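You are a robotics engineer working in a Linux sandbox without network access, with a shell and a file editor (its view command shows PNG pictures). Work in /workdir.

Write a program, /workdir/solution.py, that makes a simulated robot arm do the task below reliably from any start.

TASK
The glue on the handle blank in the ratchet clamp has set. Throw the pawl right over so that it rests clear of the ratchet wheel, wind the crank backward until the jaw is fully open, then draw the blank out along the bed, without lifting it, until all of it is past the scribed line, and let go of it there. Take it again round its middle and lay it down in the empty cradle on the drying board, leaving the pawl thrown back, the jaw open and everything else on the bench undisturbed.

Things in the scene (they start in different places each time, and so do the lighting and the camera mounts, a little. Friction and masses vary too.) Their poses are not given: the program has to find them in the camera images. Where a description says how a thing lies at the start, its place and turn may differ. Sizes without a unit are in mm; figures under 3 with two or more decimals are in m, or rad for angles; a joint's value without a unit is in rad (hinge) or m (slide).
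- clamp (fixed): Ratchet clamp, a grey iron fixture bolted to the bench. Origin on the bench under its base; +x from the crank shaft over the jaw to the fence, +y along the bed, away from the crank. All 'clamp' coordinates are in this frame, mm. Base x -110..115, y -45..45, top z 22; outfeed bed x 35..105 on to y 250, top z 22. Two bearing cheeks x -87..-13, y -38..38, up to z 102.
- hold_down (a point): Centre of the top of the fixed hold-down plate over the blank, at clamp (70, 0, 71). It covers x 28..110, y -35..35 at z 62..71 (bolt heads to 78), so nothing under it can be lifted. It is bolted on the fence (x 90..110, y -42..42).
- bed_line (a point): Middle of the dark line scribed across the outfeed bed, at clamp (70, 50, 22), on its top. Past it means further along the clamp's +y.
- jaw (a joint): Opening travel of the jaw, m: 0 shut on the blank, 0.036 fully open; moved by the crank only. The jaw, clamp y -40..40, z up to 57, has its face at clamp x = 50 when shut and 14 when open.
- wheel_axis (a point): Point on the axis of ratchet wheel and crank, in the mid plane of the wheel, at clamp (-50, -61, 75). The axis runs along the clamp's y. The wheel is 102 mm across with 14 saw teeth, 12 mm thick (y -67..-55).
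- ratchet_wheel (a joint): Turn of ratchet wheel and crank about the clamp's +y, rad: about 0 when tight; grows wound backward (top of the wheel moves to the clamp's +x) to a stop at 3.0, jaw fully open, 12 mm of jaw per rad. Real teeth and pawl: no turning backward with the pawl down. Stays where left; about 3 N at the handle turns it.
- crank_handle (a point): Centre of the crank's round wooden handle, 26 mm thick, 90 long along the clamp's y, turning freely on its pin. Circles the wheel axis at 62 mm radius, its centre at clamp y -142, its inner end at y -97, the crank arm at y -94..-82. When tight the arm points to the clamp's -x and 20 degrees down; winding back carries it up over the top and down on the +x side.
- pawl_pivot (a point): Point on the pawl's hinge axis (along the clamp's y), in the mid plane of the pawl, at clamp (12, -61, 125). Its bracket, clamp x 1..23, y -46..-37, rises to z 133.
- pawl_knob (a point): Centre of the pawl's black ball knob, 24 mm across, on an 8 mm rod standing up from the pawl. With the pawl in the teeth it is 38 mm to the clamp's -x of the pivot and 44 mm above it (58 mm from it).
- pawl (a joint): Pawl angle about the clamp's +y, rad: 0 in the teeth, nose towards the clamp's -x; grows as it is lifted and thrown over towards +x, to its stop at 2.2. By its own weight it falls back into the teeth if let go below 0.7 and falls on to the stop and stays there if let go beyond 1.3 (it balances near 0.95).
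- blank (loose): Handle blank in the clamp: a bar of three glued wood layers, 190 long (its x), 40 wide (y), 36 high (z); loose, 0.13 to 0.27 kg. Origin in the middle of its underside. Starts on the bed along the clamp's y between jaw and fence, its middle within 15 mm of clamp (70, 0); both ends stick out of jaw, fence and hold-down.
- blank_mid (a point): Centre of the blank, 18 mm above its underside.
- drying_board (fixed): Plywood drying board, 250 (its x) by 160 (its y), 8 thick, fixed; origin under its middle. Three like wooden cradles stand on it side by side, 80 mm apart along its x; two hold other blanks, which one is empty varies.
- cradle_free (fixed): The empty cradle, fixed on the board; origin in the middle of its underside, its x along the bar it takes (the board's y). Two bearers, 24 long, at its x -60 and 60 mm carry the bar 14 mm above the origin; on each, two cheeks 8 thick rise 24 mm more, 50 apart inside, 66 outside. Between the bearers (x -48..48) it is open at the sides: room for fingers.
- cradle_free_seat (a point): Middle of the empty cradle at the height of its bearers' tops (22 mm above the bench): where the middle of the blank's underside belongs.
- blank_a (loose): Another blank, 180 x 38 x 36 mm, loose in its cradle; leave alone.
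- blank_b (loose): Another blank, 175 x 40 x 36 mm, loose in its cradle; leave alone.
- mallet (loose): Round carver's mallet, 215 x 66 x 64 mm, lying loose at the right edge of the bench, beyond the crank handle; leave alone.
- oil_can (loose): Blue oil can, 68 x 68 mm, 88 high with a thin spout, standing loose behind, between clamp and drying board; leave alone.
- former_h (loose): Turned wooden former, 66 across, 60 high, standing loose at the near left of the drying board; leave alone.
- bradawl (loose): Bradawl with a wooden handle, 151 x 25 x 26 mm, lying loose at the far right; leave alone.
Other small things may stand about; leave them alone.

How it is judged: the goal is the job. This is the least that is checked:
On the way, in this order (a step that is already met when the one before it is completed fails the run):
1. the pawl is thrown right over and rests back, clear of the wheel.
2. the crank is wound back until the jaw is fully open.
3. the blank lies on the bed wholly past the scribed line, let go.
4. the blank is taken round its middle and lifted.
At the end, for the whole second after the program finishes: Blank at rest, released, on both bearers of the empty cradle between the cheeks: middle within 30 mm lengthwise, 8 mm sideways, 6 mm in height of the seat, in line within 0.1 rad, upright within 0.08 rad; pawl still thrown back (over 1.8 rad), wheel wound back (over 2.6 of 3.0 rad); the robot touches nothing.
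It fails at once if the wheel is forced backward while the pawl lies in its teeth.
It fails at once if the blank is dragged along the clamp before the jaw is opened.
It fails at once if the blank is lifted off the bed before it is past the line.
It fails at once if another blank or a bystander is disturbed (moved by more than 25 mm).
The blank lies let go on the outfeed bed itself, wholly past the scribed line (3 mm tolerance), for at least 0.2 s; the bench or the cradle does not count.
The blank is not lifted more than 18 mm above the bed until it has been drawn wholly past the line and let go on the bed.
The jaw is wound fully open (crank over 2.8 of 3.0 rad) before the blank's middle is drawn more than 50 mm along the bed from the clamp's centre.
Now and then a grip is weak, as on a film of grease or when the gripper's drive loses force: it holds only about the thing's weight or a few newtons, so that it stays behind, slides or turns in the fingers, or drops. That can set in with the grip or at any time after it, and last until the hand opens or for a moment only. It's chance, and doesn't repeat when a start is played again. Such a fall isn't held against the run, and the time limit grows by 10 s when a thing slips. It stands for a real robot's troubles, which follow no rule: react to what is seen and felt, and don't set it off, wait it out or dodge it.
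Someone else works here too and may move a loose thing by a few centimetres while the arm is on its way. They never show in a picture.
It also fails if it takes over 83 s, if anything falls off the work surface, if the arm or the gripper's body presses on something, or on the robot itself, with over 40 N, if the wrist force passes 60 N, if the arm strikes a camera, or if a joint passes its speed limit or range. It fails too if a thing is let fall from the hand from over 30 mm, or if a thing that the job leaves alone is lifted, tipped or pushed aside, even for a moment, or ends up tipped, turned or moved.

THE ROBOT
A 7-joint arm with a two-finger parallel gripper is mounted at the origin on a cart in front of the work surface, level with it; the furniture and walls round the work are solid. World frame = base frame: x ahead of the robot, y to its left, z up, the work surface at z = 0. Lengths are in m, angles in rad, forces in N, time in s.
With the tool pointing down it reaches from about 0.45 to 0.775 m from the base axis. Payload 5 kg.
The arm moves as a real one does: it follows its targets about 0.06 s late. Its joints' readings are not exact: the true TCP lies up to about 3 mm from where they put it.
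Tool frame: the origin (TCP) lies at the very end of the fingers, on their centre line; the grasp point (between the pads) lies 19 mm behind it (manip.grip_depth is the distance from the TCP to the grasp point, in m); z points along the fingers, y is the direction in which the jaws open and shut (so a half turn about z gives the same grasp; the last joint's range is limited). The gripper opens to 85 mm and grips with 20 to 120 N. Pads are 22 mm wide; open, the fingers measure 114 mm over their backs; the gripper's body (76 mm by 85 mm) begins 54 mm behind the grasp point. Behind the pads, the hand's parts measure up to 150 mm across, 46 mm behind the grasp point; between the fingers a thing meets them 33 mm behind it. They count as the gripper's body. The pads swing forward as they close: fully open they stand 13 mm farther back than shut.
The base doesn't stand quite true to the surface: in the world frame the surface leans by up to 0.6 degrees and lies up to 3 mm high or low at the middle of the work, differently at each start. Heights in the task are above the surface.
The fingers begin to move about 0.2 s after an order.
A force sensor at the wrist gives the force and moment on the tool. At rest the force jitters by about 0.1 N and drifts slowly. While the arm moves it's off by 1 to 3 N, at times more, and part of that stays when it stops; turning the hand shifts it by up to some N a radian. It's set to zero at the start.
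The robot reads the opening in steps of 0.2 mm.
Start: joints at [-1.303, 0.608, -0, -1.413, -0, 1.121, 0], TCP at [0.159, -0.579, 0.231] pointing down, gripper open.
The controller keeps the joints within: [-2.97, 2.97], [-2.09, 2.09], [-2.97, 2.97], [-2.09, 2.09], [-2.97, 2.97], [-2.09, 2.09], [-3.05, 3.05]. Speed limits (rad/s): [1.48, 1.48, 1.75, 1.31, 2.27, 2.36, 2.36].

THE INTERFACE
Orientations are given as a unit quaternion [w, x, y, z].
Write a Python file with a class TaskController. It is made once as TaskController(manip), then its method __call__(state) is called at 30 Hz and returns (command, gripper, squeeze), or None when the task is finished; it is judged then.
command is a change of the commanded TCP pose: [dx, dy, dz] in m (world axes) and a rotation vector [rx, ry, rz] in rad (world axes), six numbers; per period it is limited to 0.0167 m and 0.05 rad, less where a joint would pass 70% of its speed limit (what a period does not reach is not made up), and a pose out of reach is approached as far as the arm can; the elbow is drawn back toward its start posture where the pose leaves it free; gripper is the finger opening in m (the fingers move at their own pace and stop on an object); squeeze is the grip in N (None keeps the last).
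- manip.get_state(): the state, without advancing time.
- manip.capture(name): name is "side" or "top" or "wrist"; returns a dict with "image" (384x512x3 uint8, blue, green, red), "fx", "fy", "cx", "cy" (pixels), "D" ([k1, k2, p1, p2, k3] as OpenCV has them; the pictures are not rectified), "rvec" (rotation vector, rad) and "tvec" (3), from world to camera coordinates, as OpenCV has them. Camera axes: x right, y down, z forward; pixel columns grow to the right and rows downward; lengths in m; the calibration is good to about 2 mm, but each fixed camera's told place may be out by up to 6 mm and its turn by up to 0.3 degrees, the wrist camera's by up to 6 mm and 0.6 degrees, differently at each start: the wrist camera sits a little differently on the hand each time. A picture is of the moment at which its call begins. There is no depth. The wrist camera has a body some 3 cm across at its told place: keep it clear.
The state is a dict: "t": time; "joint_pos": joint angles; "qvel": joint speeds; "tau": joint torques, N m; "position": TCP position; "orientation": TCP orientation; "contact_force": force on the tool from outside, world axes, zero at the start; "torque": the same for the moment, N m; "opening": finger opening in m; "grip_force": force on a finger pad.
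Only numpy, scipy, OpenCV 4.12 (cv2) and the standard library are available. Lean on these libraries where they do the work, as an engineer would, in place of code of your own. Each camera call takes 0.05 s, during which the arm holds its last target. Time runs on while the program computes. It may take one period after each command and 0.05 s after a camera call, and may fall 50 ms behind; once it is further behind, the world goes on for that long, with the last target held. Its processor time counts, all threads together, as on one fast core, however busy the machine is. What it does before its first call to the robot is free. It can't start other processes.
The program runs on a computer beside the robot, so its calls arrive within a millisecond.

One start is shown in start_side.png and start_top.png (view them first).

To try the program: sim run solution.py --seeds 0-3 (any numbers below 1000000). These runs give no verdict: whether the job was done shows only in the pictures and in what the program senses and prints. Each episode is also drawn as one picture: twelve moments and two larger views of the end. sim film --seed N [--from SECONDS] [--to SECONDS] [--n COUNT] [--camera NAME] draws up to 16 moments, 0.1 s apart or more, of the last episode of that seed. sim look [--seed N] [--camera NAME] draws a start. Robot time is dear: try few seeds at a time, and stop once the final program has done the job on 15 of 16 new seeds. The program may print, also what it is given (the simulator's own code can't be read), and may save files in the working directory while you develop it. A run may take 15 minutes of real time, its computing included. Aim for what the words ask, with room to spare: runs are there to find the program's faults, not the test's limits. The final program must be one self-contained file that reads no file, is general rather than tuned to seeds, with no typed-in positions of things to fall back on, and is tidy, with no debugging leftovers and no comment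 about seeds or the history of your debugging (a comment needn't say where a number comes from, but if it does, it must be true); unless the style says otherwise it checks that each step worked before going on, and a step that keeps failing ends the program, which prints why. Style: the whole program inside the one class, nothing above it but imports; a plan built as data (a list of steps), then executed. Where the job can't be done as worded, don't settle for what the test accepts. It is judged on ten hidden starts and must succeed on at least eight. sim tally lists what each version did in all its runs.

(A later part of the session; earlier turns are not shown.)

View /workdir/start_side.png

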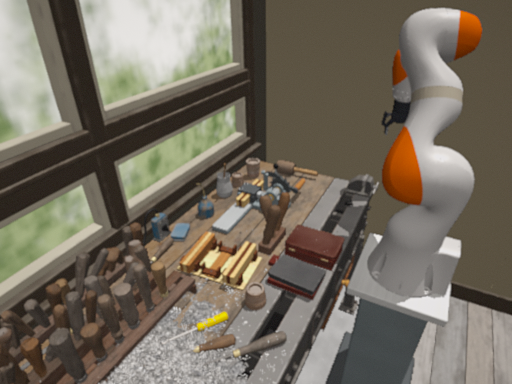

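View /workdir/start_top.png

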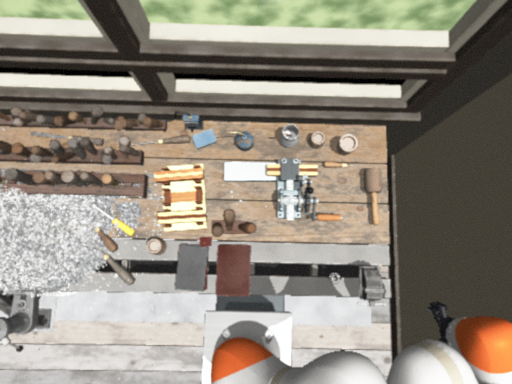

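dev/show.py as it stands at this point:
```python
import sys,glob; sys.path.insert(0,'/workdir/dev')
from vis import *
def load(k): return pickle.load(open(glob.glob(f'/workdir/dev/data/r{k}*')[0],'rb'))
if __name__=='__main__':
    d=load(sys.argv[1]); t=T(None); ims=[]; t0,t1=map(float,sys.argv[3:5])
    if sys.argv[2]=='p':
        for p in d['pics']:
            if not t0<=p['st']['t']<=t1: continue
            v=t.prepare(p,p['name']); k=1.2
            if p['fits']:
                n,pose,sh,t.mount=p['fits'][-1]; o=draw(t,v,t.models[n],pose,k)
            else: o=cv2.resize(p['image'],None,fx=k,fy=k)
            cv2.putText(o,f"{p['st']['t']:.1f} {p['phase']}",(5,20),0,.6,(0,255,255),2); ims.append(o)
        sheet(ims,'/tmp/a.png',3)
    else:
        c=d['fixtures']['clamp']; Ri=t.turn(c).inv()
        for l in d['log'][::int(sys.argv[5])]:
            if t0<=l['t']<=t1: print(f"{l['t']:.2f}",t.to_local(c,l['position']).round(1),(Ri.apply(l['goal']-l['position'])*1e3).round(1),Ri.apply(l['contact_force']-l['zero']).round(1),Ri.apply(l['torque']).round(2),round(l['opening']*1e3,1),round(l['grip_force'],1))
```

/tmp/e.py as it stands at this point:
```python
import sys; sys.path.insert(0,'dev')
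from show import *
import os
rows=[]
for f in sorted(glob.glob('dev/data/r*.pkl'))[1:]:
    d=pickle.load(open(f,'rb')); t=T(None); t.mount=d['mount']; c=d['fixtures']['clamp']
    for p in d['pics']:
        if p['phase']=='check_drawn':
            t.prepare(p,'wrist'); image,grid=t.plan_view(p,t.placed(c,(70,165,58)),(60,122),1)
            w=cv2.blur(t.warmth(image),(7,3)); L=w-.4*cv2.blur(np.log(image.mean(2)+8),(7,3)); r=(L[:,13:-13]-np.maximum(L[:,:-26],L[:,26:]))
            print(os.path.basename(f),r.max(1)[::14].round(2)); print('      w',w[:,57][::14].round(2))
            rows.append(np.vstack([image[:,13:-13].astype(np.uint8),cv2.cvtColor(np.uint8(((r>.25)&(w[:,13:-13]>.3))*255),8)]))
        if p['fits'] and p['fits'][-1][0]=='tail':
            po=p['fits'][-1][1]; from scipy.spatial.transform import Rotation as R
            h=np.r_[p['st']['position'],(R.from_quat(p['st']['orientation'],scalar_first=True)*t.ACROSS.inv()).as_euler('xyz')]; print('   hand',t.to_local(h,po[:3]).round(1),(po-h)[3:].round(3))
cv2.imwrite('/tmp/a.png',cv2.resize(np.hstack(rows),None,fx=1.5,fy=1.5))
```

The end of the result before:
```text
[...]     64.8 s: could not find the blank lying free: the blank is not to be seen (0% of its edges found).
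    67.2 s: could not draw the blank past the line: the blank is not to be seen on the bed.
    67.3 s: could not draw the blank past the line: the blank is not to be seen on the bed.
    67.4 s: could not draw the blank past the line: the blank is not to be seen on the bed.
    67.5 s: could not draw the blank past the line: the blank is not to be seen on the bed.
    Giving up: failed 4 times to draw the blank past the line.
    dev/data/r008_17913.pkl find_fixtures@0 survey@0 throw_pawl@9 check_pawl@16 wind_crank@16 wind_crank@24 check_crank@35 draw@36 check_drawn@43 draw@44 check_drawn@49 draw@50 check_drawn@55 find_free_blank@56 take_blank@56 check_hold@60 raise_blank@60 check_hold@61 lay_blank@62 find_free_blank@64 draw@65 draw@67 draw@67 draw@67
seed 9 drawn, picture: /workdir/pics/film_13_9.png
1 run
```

```bash
cd /workdir; ls dev/data; python3 dev/show.py 007 p 54 70; cp /tmp/a.png /tmp/b.png; python3 dev/show.py 008 p 36 70; python3 dev/show.py 008 l 40.5 43 3; python3 dev/show.py 008 l 46.5 49 3
```

View /tmp/b.png

View /tmp/a.png

View /workdir/pics/film_12_8.png

```text
p0.pkl
r000_84052.pkl
r001_98841.pkl
r002_28064.pkl
r003_51790.pkl
r003_57722.pkl
r003_76469.pkl
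r003_87866.pkl
r007_69220.pkl
r008_17913.pkl
s0.pkl
40.51 [70.2 69.7 30.6] [ 0.1  0.3 -1.5] [-0.3  0.1 -0.9] [ 0.01  0.   -0.  ] 65.9 0.0
40.61 [70.2 70.1 28.9] [ 0.1 -0.1  0.1] [ 0.1  0.1 -0.3] [-0.  0. -0.] 65.9 0.0
40.71 [70.3 70.  28.9] [ 0.  -0.   0.1] [ 0.2 -0.  -0.1] [-0.  0. -0.] 65.9 0.0
40.81 [70.3 70.  28.9] [ 0.  -0.   0.1] [ 0.1  0.1 -0.2] [-0.01  0.   -0.  ] 62.5 0.0
40.91 [70.3 70.  28.9] [ 0.  -0.   0.1] [ 0.   0.1 -0.1] [-0.01 -0.   -0.01] 47.9 0.0
41.01 [70.3 70.  28.9] [ 0.  -0.   0.1] [ 0.1  0.2 -0.1] [-0.01  0.02  0.  ] 42.1 0.0
41.11 [70.3 70.  29.1] [ 0.1 -0.  -0.1] [-1.8  0.6  5.1] [ 0.06  0.53 -0.27] 39.9 19.5
41.21 [70.3 70.  29.1] [0. 0. 0.] [-1.7  0.7  5.1] [ 0.1   0.56 -0.26] 39.9 19.7
41.31 [70.2 70.  29.2] [ 0.  -0.  -0.1] [-1.8  0.7  6.3] [ 0.1   0.59 -0.37] 39.5 39.4
41.41 [70.2 70.  29.1] [ 0.1  0.  -0.1] [-1.9  0.7  6.2] [ 0.11  0.61 -0.37] 39.5 39.4
41.51 [70.2 70.  29.2] [ 0.   0.4 -0. ] [-1.7  0.5  6. ] [ 0.07  0.59 -0.37] 39.5 39.4
41.61 [70.1 70.7 29.2] [-0.1  4.2 -0. ] [-1.5 -2.9  3. ] [-0.39  0.47 -0.18] 39.4 39.6
41.71 [69.9 75.7 29.2] [-0.3  7.6  0. ] [-0.6 -2.2  0.8] [-0.2   0.1  -0.02] 39.4 39.8
41.81 [69.5 84.5 29.1] [-0.4  7.7  0. ] [ 0.4 -0.4  0.3] [-0.11  0.05  0.01] 39.4 39.9
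41.91 [69.  93.4 29.1] [-0.4  7.6  0.1] [-0.2 -0.6  0.2] [-0.11  0.04  0.01] 39.4 39.9
42.01 [ 68.6 102.3  29.1] [-0.4  7.6  0.1] [-0.3 -0.8 -0.1] [-0.09  0.04  0.01] 39.4 40.0
42.11 [ 68.1 111.2  29.1] [-0.3  7.6  0.1] [-0.2 -0.1 -1.3] [-0.07  0.02  0.  ] 39.4 40.0
42.21 [ 67.6 120.1  29.1] [-0.3  7.6  0.1] [-0.2 -0.3 -1.2] [-0.05  0.02  0.01] 39.4 40.1
42.31 [ 67.2 128.9  29.1] [-0.3  6.4  0.1] [-0.2 -0.1 -1.3] [-0.02  0.02  0.  ] 39.4 40.1
42.41 [ 66.9 136.   29.1] [-0.1  2.   0.1] [-0.3  1.2 -1.2] [0.04 0.04 0.01] 39.4 40.1
42.51 [ 66.7 138.1  29.1] [ 0.  -0.1  0.1] [ 0.   0.1 -1.2] [-0.03  0.02  0.  ] 39.4 40.1
42.61 [ 66.7 138.1  29.1] [ 0.  -0.1  0.1] [-0.   0.1 -0.9] [ 0.03 -0.    0.01] 39.4 40.1
42.71 [ 66.7 138.   29.1] [ 0.  -0.   0.1] [ 0.  -0.2 -0. ] [-0.   -0.01  0.  ] 43.0 0.0
42.81 [ 66.7 138.   29.1] [ 0.  -0.   0.2] [ 0.  -0.1 -0.1] [-0.  0. -0.] 56.6 0.0
42.91 [ 66.7 138.   29.4] [ 0.1 -0.   3.5] [ 0.  -0.1 -1.2] [-0.01 -0.01  0.  ] 57.4 0.0
46.56 [66.2 69.9 29.6] [ 0.1  0.1 -0.6] [ 0.   0.5 -0.9] [0.01 0.   0.  ] 65.9 0.0
46.66 [66.3 70.  28.8] [ 0.1 -0.   0.2] [-0.2  0.1 -0.1] [ 0.01 -0.   -0.  ] 65.9 0.0
46.76 [66.3 70.  28.9] [ 0.  -0.   0.1] [-0.2  0.1 -0. ] [-0.   -0.01 -0.01] 65.9 0.0
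46.86 [66.3 70.  28.9] [0.  0.  0.1] [-0.3 -0.  -0.2] [-0.   -0.   -0.01] 57.7 0.0
46.96 [66.4 70.  28.9] [0.  0.  0.1] [-0.1  0.1 -0.1] [ 0. -0.  0.] 44.4 0.0
47.06 [66.3 70.  28.9] [0.  0.  0.1] [-0.2  0.  -0.1] [-0.01  0.    0.  ] 41.2 0.0
47.16 [66.4 70.  29.1] [-0.   0.  -0.1] [-0.3  0.2  3.7] [ 0.    0.15 -0.03] 39.9 19.8
47.26 [66.5 70.  29.2] [-0.1  0.  -0.1] [-0.6  0.2  5. ] [ 0.03  0.27 -0.02] 39.4 40.0
47.36 [66.5 70.  29.2] [-0.   0.  -0.1] [-0.9  0.5  5. ] [ 0.03  0.32 -0.03] 39.4 39.8
47.46 [66.5 70.  29.2] [-0.   0.  -0.1] [-0.9  0.3  5. ] [ 0.04  0.31 -0.03] 39.4 39.8
47.56 [66.5 70.1 29.2] [-0.   1.2 -0. ] [-0.5 -1.   3.7] [-0.2   0.22  0.  ] 39.4 39.7
47.66 [66.5 71.8 29.2] [ 0.   5.8 -0. ] [-0.4 -2.4  2.4] [-0.31  0.08  0.01] 39.4 39.7
47.76 [66.5 78.6 29.1] [0.1 7.9 0. ] [-0.  -0.4  1.2] [-0.19  0.07  0.01] 39.4 39.8
47.86 [66.6 87.7 29.1] [0.1 7.8 0. ] [-0.4 -1.2  0.6] [-0.12  0.06  0.01] 39.4 39.9
47.96 [66.6 96.8 29.1] [0.1 7.7 0. ] [ 0.3 -0.4  0.1] [-0.11  0.05  0.01] 39.4 39.9
48.06 [ 66.7 105.8  29.1] [0.1 7.7 0.1] [-0.2  0.4  0. ] [-0.09  0.04  0.01] 39.4 40.0
48.16 [ 66.8 114.8  29.1] [0.1 7.6 0. ] [0.2 0.1 0. ] [-0.11  0.05  0.01] 39.4 40.0
48.26 [ 66.9 123.5  29.1] [0.1 5.2 0.1] [-0.1  0.7 -0.2] [-0.04  0.04  0.01] 39.4 40.0
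48.36 [ 66.9 129.2  29.1] [0.  0.8 0.1] [-0.2  1.  -0.8] [0.01 0.03 0.01] 39.4 40.0
48.46 [ 66.9 130.1  29.1] [ 0.  -0.1  0.1] [-0.2  0.2 -0.8] [0.02 0.03 0.01] 39.4 40.0
48.56 [ 66.9 130.   29.1] [ 0.  -0.1  0.1] [-0.2  0.4 -0.5] [ 0.05  0.03 -0.01] 39.4 40.0
48.66 [ 66.9 130.   29.1] [0.  0.  0.1] [-0.1  0.1  0. ] [ 0.01 -0.   -0.  ] 47.7 0.0
48.76 [ 66.9 130.   29.1] [ 0.  -0.   0.6] [-0.3  0.  -0.3] [ 0.   -0.    0.01] 57.2 0.0
48.86 [ 66.8 130.   30.1] [ 0.1 -0.   6.2] [-0.  -0.  -2.5] [-0.01  0.   -0.  ] 57.4 0.0
48.96 [ 66.6 130.   38.4] [ 0.3 -0.1 15.7] [-0.2  0.  -3.1] [-0.    0.01  0.  ] 57.4 0.0
```

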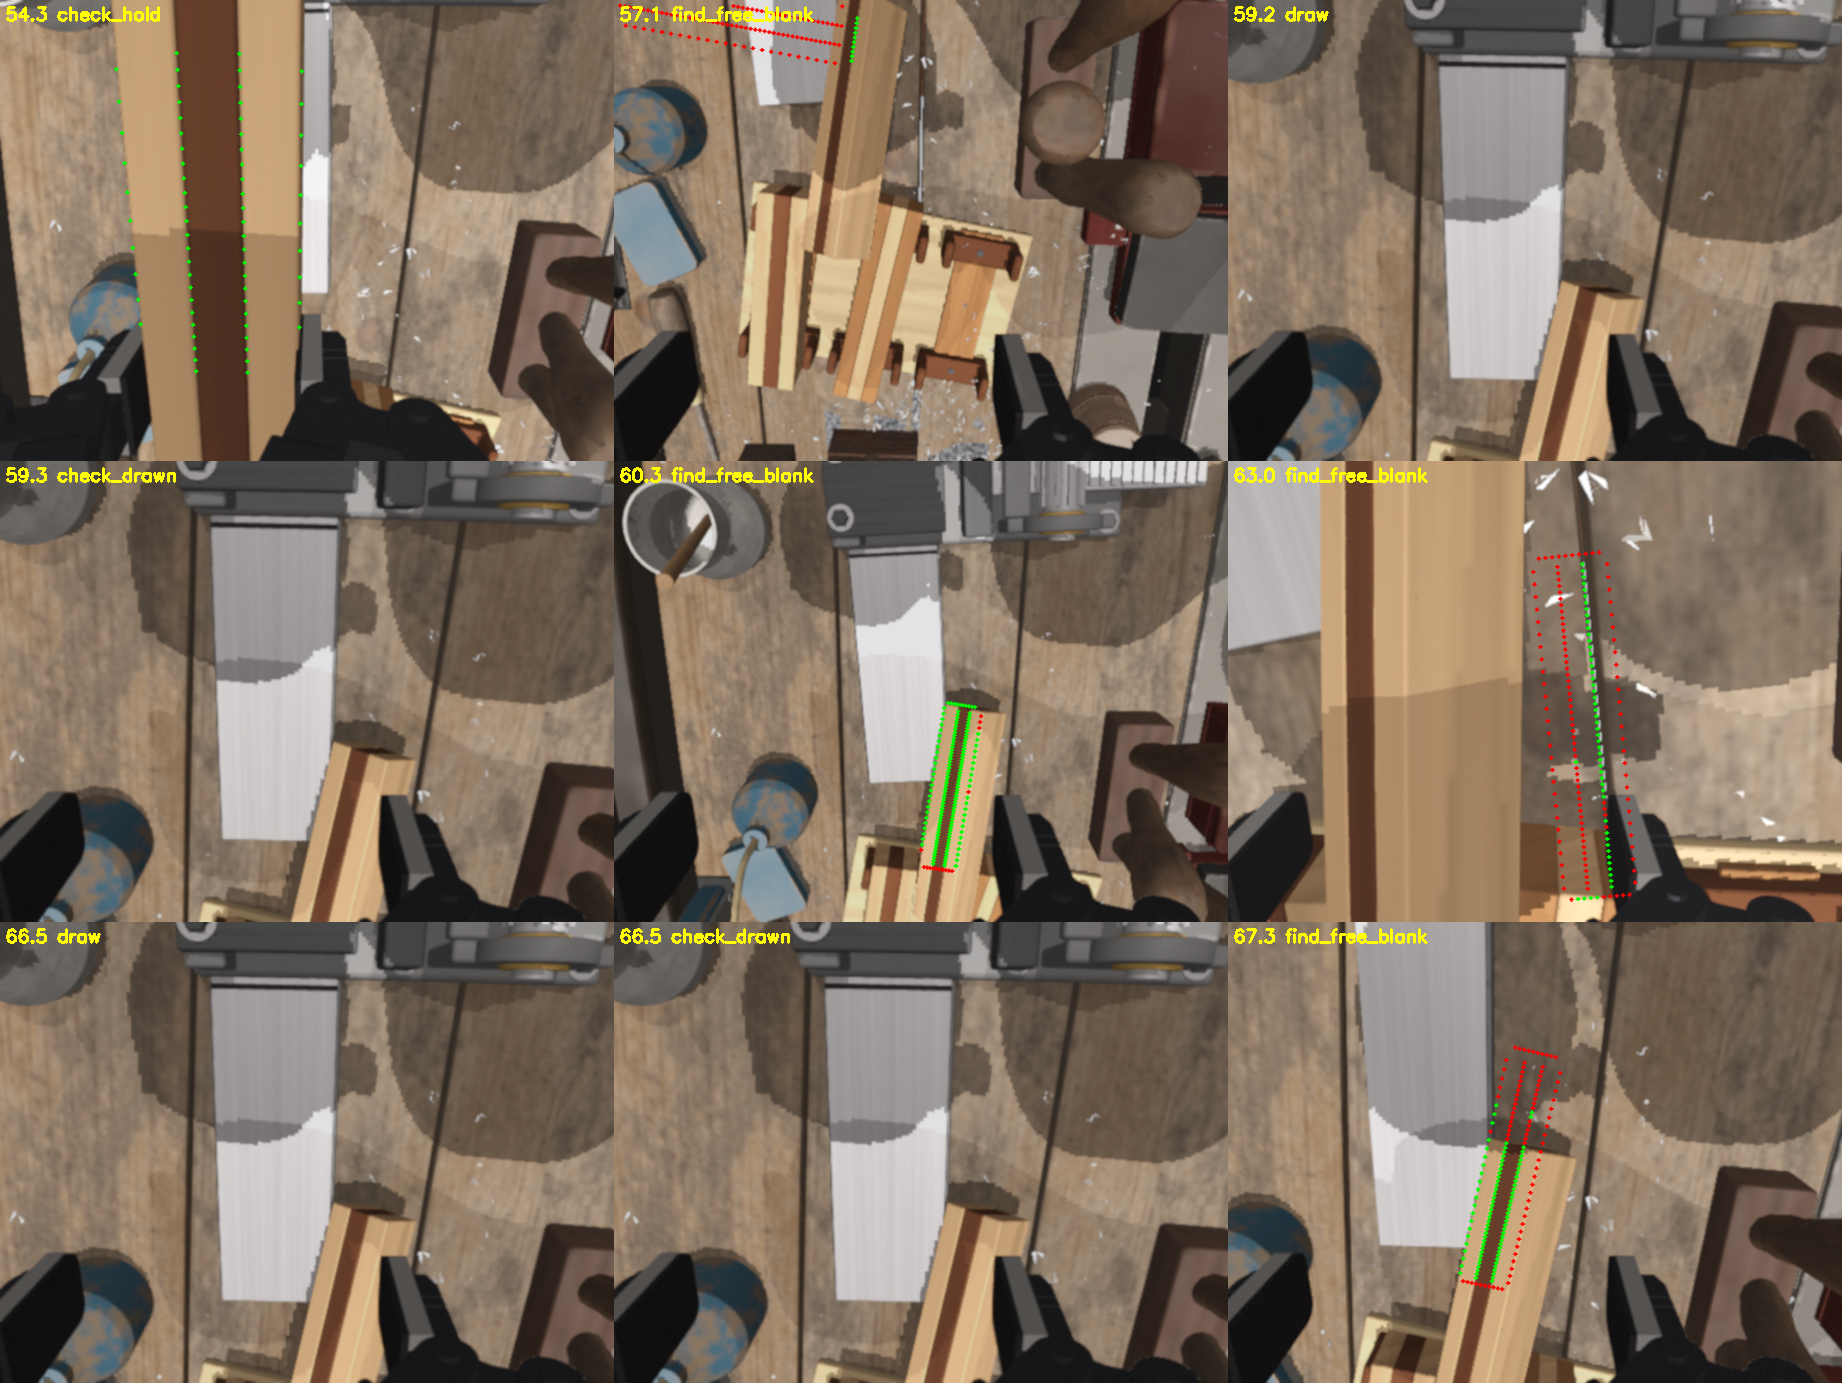

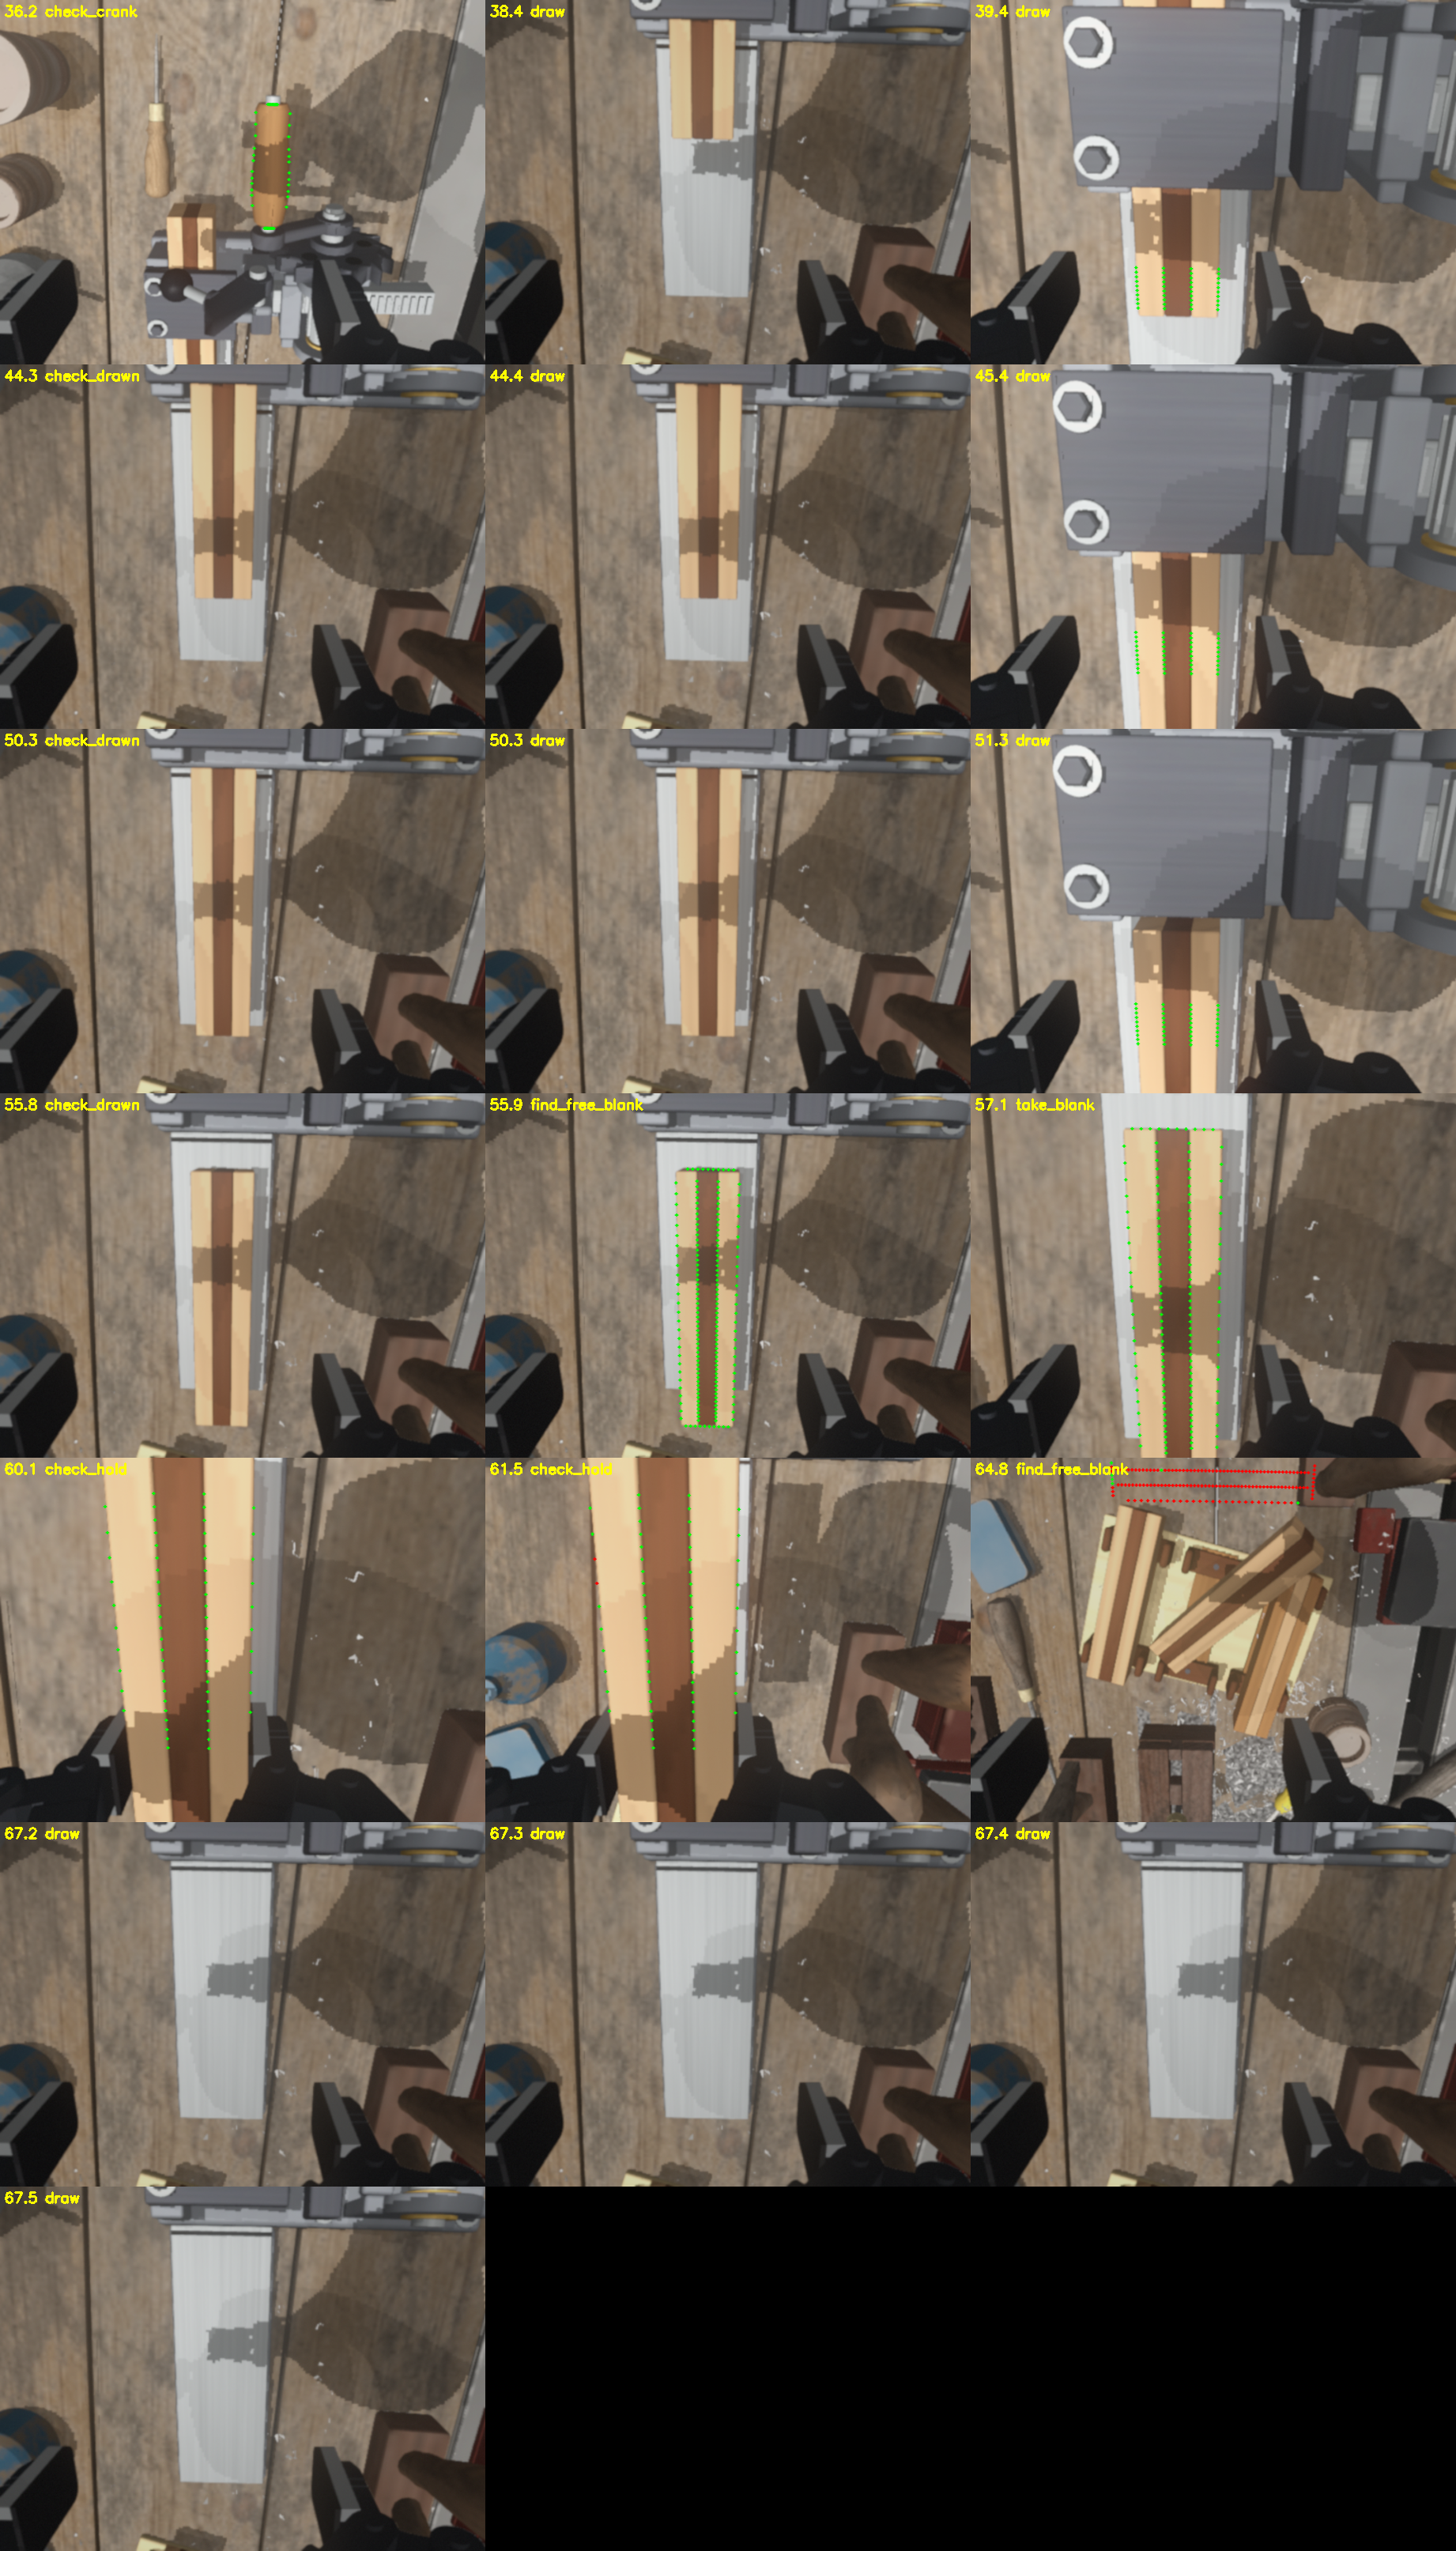

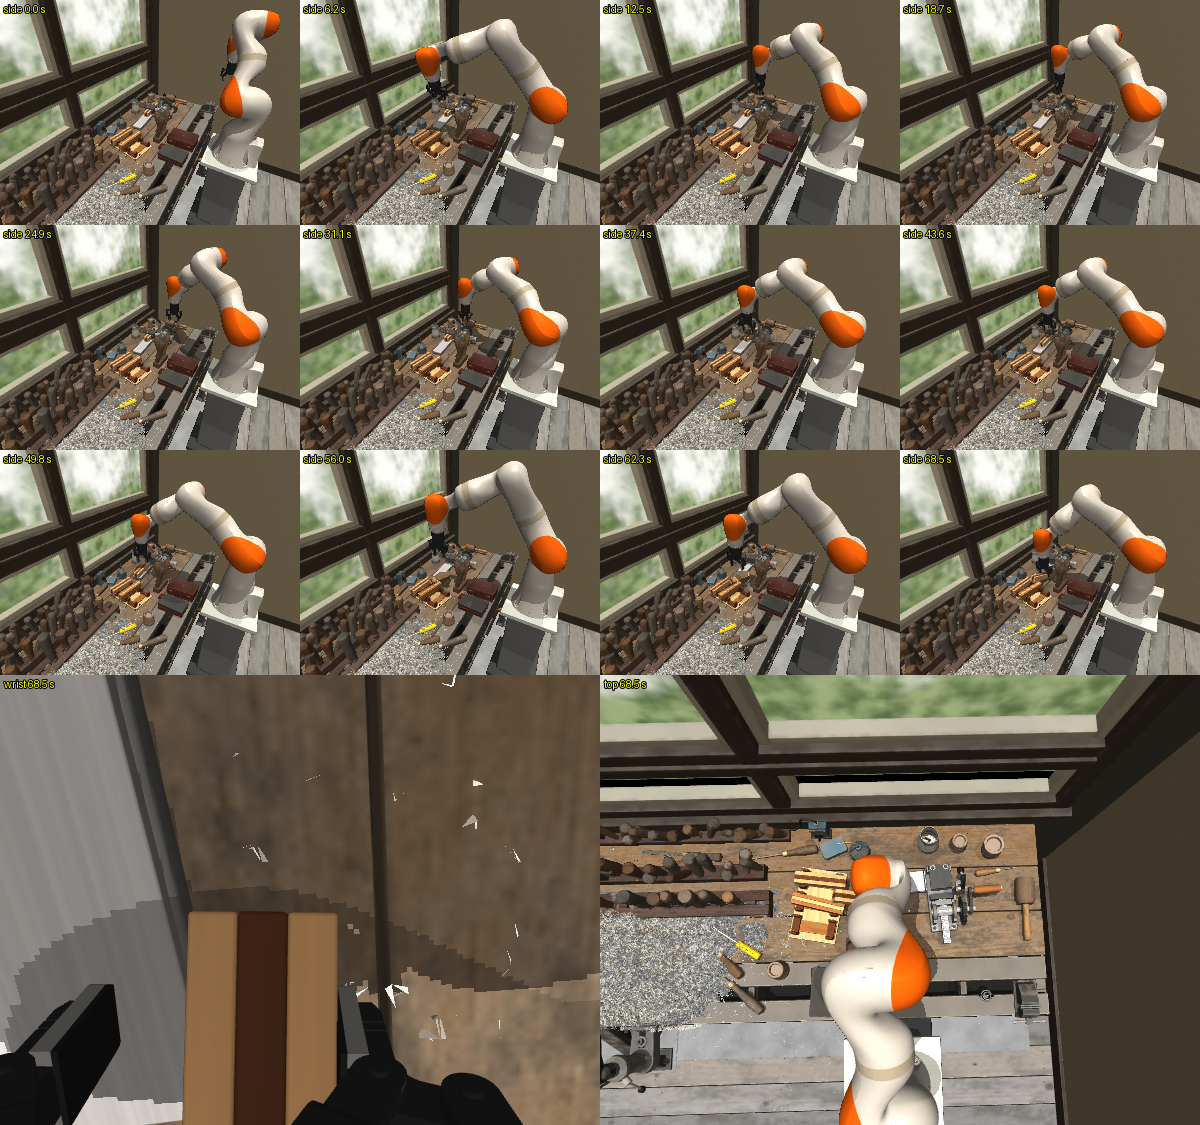

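```bash
cd /workdir; python3 /tmp/e.py | tail -32; cat > /tmp/f.py <<'E'
import sys; sys.path.insert(0,'dev')
from show import *
d=load('008'); t=T(None); t.mount=d['mount']; c=d['fixtures']['clamp']
p=[p for p in d['pics'] if p['phase']=='check_drawn'][0]; t.prepare(p,'wrist'); image,grid=t.plan_view(p,t.placed(c,(70,165,58)),(60,122),1)
w=cv2.blur(t.warmth(image),(7,3)); print(w[::8,[32,43,56,69,88]].round(2).T); print(cv2.blur(image,(7,3))[::8,[43,56]].mean(2).round().T)
E
python3 /tmp/f.py
```

```text
   hand [ 0.2  0.  -7.2] [-0.02  -0.001  0.001]
   hand [ 0.2  0.  -6.9] [-0.013  0.     0.001]
r003_76469.pkl [0.6  0.6  0.46 0.46 0.44 0.45 0.45 0.51 0.5  0.43 0.01 0.07 0.01 0.04 0.21 0.21 0.19 0.16]
      w [0.73 0.72 0.67 0.68 0.67 0.67 0.66 0.71 0.7  0.7  0.01 0.01 0.01 0.01 0.24 0.25 0.24 0.24]
r003_76469.pkl [0.03 0.03 0.46 0.46 0.45 0.44 0.45 0.5  0.5  0.42 0.54 0.54 0.55 0.55 0.61 0.63 0.18 0.16]
      w [-0.03  0.01  0.66  0.67  0.66  0.65  0.65  0.7   0.71  0.72  0.73  0.72  0.73  0.73  0.7   0.71  0.24  0.24]
   hand [-0.2 -0.  -5.9] [-0.016  0.002 -0.   ]
   hand [-0.2 -0.  -5.8] [-0.011  0.002  0.   ]
r003_87866.pkl [0.72 0.74 0.74 0.72 0.71 0.63 0.62 0.62 0.71 0.69 0.05 0.   0.   0.01 0.03 0.06 0.33 0.07]
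      w [ 0.74  0.75  0.74  0.73  0.73  0.73  0.73  0.72  0.75  0.74 -0.01 -0.01 -0.01  0.03  0.27  0.27  0.28  0.29]
r003_87866.pkl [0.   0.02 0.69 0.67 0.67 0.61 0.61 0.6  0.69 0.72 0.71 0.71 0.7  0.69 0.69 0.72 0.33 0.08]
      w [-0.06  0.03  0.72  0.74  0.73  0.73  0.72  0.71  0.72  0.74  0.73  0.73  0.73  0.72  0.73  0.74  0.28  0.29]
   hand [-0.9  0.2 -4.7] [-0.049 -0.002 -0.   ]
   hand [-1.1  0.1 -3.7] [-0.031 -0.001  0.002]
r007_69220.pkl [0.64 0.65 0.65 0.65 0.64 0.65 0.58 0.57 0.76 0.73 0.08 0.12 0.03 0.35 0.04 0.1  0.13 0.09]
      w [0.8  0.79 0.78 0.78 0.78 0.79 0.75 0.77 0.79 0.78 0.02 0.02 0.02 0.04 0.35 0.36 0.37 0.43]
r007_69220.pkl [0.06 0.12 0.63 0.62 0.63 0.63 0.57 0.58 0.75 0.75 0.75 0.75 0.75 0.74 0.73 0.72 0.13 0.1 ]
      w [0.03 0.02 0.8  0.79 0.79 0.79 0.75 0.76 0.79 0.79 0.79 0.79 0.78 0.78 0.76 0.75 0.37 0.43]
   hand [ 0.7 -0.  -5.5] [-0.03   0.003 -0.002]
   hand [ 0.6 -0.  -5.1] [-0.013  0.003  0.001]
r007_69220.pkl [0.06 0.12 0.12 0.22 0.19 0.28 0.22 0.18 0.13 0.13 0.63 0.67 0.68 0.67 0.65 0.63 0.6  0.66]
      w [0.03 0.03 0.02 0.02 0.03 0.03 0.03 0.02 0.02 0.02 0.02 0.02 0.02 0.03 0.36 0.36 0.37 0.43]
r007_69220.pkl [0.04 0.12 0.12 0.22 0.19 0.28 0.22 0.18 0.14 0.13 0.63 0.67 0.68 0.67 0.64 0.63 0.61 0.66]
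      w [0.03 0.03 0.02 0.02 0.03 0.03 0.03 0.02 0.02 0.02 0.02 0.02 0.02 0.03 0.36 0.37 0.37 0.43]
r008_17913.pkl [0.5  0.48 0.46 0.45 0.42 0.29 0.19 0.2  0.36 0.3  0.11 0.13 0.12 0.07 0.08 0.12 0.11 0.14]
      w [ 0.61  0.58  0.55  0.56  0.56  0.56  0.46  0.45  0.53  0.46 -0.   -0.01 -0.01  0.02  0.24  0.25  0.24  0.25]
r008_17913.pkl [0.02 0.46 0.43 0.41 0.38 0.32 0.21 0.23 0.46 0.44 0.43 0.43 0.46 0.48 0.08 0.13 0.12 0.15]
      w [-0.02  0.58  0.58  0.57  0.57  0.57  0.46  0.48  0.6   0.59  0.6   0.6   0.61  0.63  0.27  0.26  0.25  0.25]
r008_17913.pkl [0.01 0.03 0.37 0.38 0.37 0.32 0.19 0.22 0.45 0.45 0.46 0.44 0.46 0.49 0.52 0.6  0.12 0.15]
      w [-0.04 -0.01  0.47  0.53  0.56  0.58  0.47  0.48  0.59  0.59  0.61  0.61  0.63  0.64  0.67  0.69  0.25  0.26]
   hand [-0.3  0.  -5.8] [-0.015 -0.     0.002]
   hand [-0.1  0.  -6.3] [-0.025 -0.001  0.002]
[[ 0.04  0.13  0.03  0.03  0.04  0.04  0.05  0.04  0.04  0.04  0.03  0.03  0.03  0.03  0.03 -0.   -0.   -0.   -0.01 -0.01 -0.01 -0.01 -0.01  0.15  0.22  0.21  0.19
   0.18  0.2   0.21  0.21]
 [ 0.36  0.35  0.35  0.34  0.34  0.33  0.39  0.4   0.42  0.48  0.47  0.47  0.47  0.43  0.41  0.4   0.4  -0.   -0.   -0.01 -0.01 -0.01 -0.01  0.12  0.19  0.22  0.23
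   0.2   0.24  0.26  0.23]
 [ 0.61  0.6   0.58  0.57  0.56  0.56  0.57  0.56  0.57  0.57  0.47  0.46  0.45  0.56  0.53  0.5   0.46 -0.   -0.   -0.01 -0.01 -0.01 -0.01  0.16  0.21  0.25  0.26
   0.24  0.25  0.26  0.24]
 [ 0.36  0.35  0.34  0.33  0.32  0.32  0.32  0.32  0.35  0.38  0.42  0.42  0.43  0.4   0.4   0.39  0.39 -0.   -0.01 -0.01 -0.01 -0.01 -0.01  0.17  0.24  0.18  0.29
   0.27  0.24  0.25  0.25]
 [-0.02  0.07  0.06  0.06  0.06  0.06  0.07  0.06  0.06  0.05  0.05  0.04  0.05  0.05  0.05  0.05  0.05  0.04  0.05  0.05  0.05  0.04  0.06  0.22  0.27  0.27  0.27
   0.28  0.3   0.3   0.29]]
[[185. 186. 187. 188. 188. 189. 182. 181. 176. 118. 117. 117. 118. 158. 177. 178. 177. 187. 186. 185. 184. 182. 181. 139. 118. 121. 118. 114. 128. 128. 131.]
 [ 97.  98.  99. 100. 101. 102. 100.  97.  95.  92.  72.  71.  71.  92.  93.  94.  96. 187. 186. 185. 183. 182. 183. 144. 137. 132. 131. 133. 132. 118. 104.]]
```

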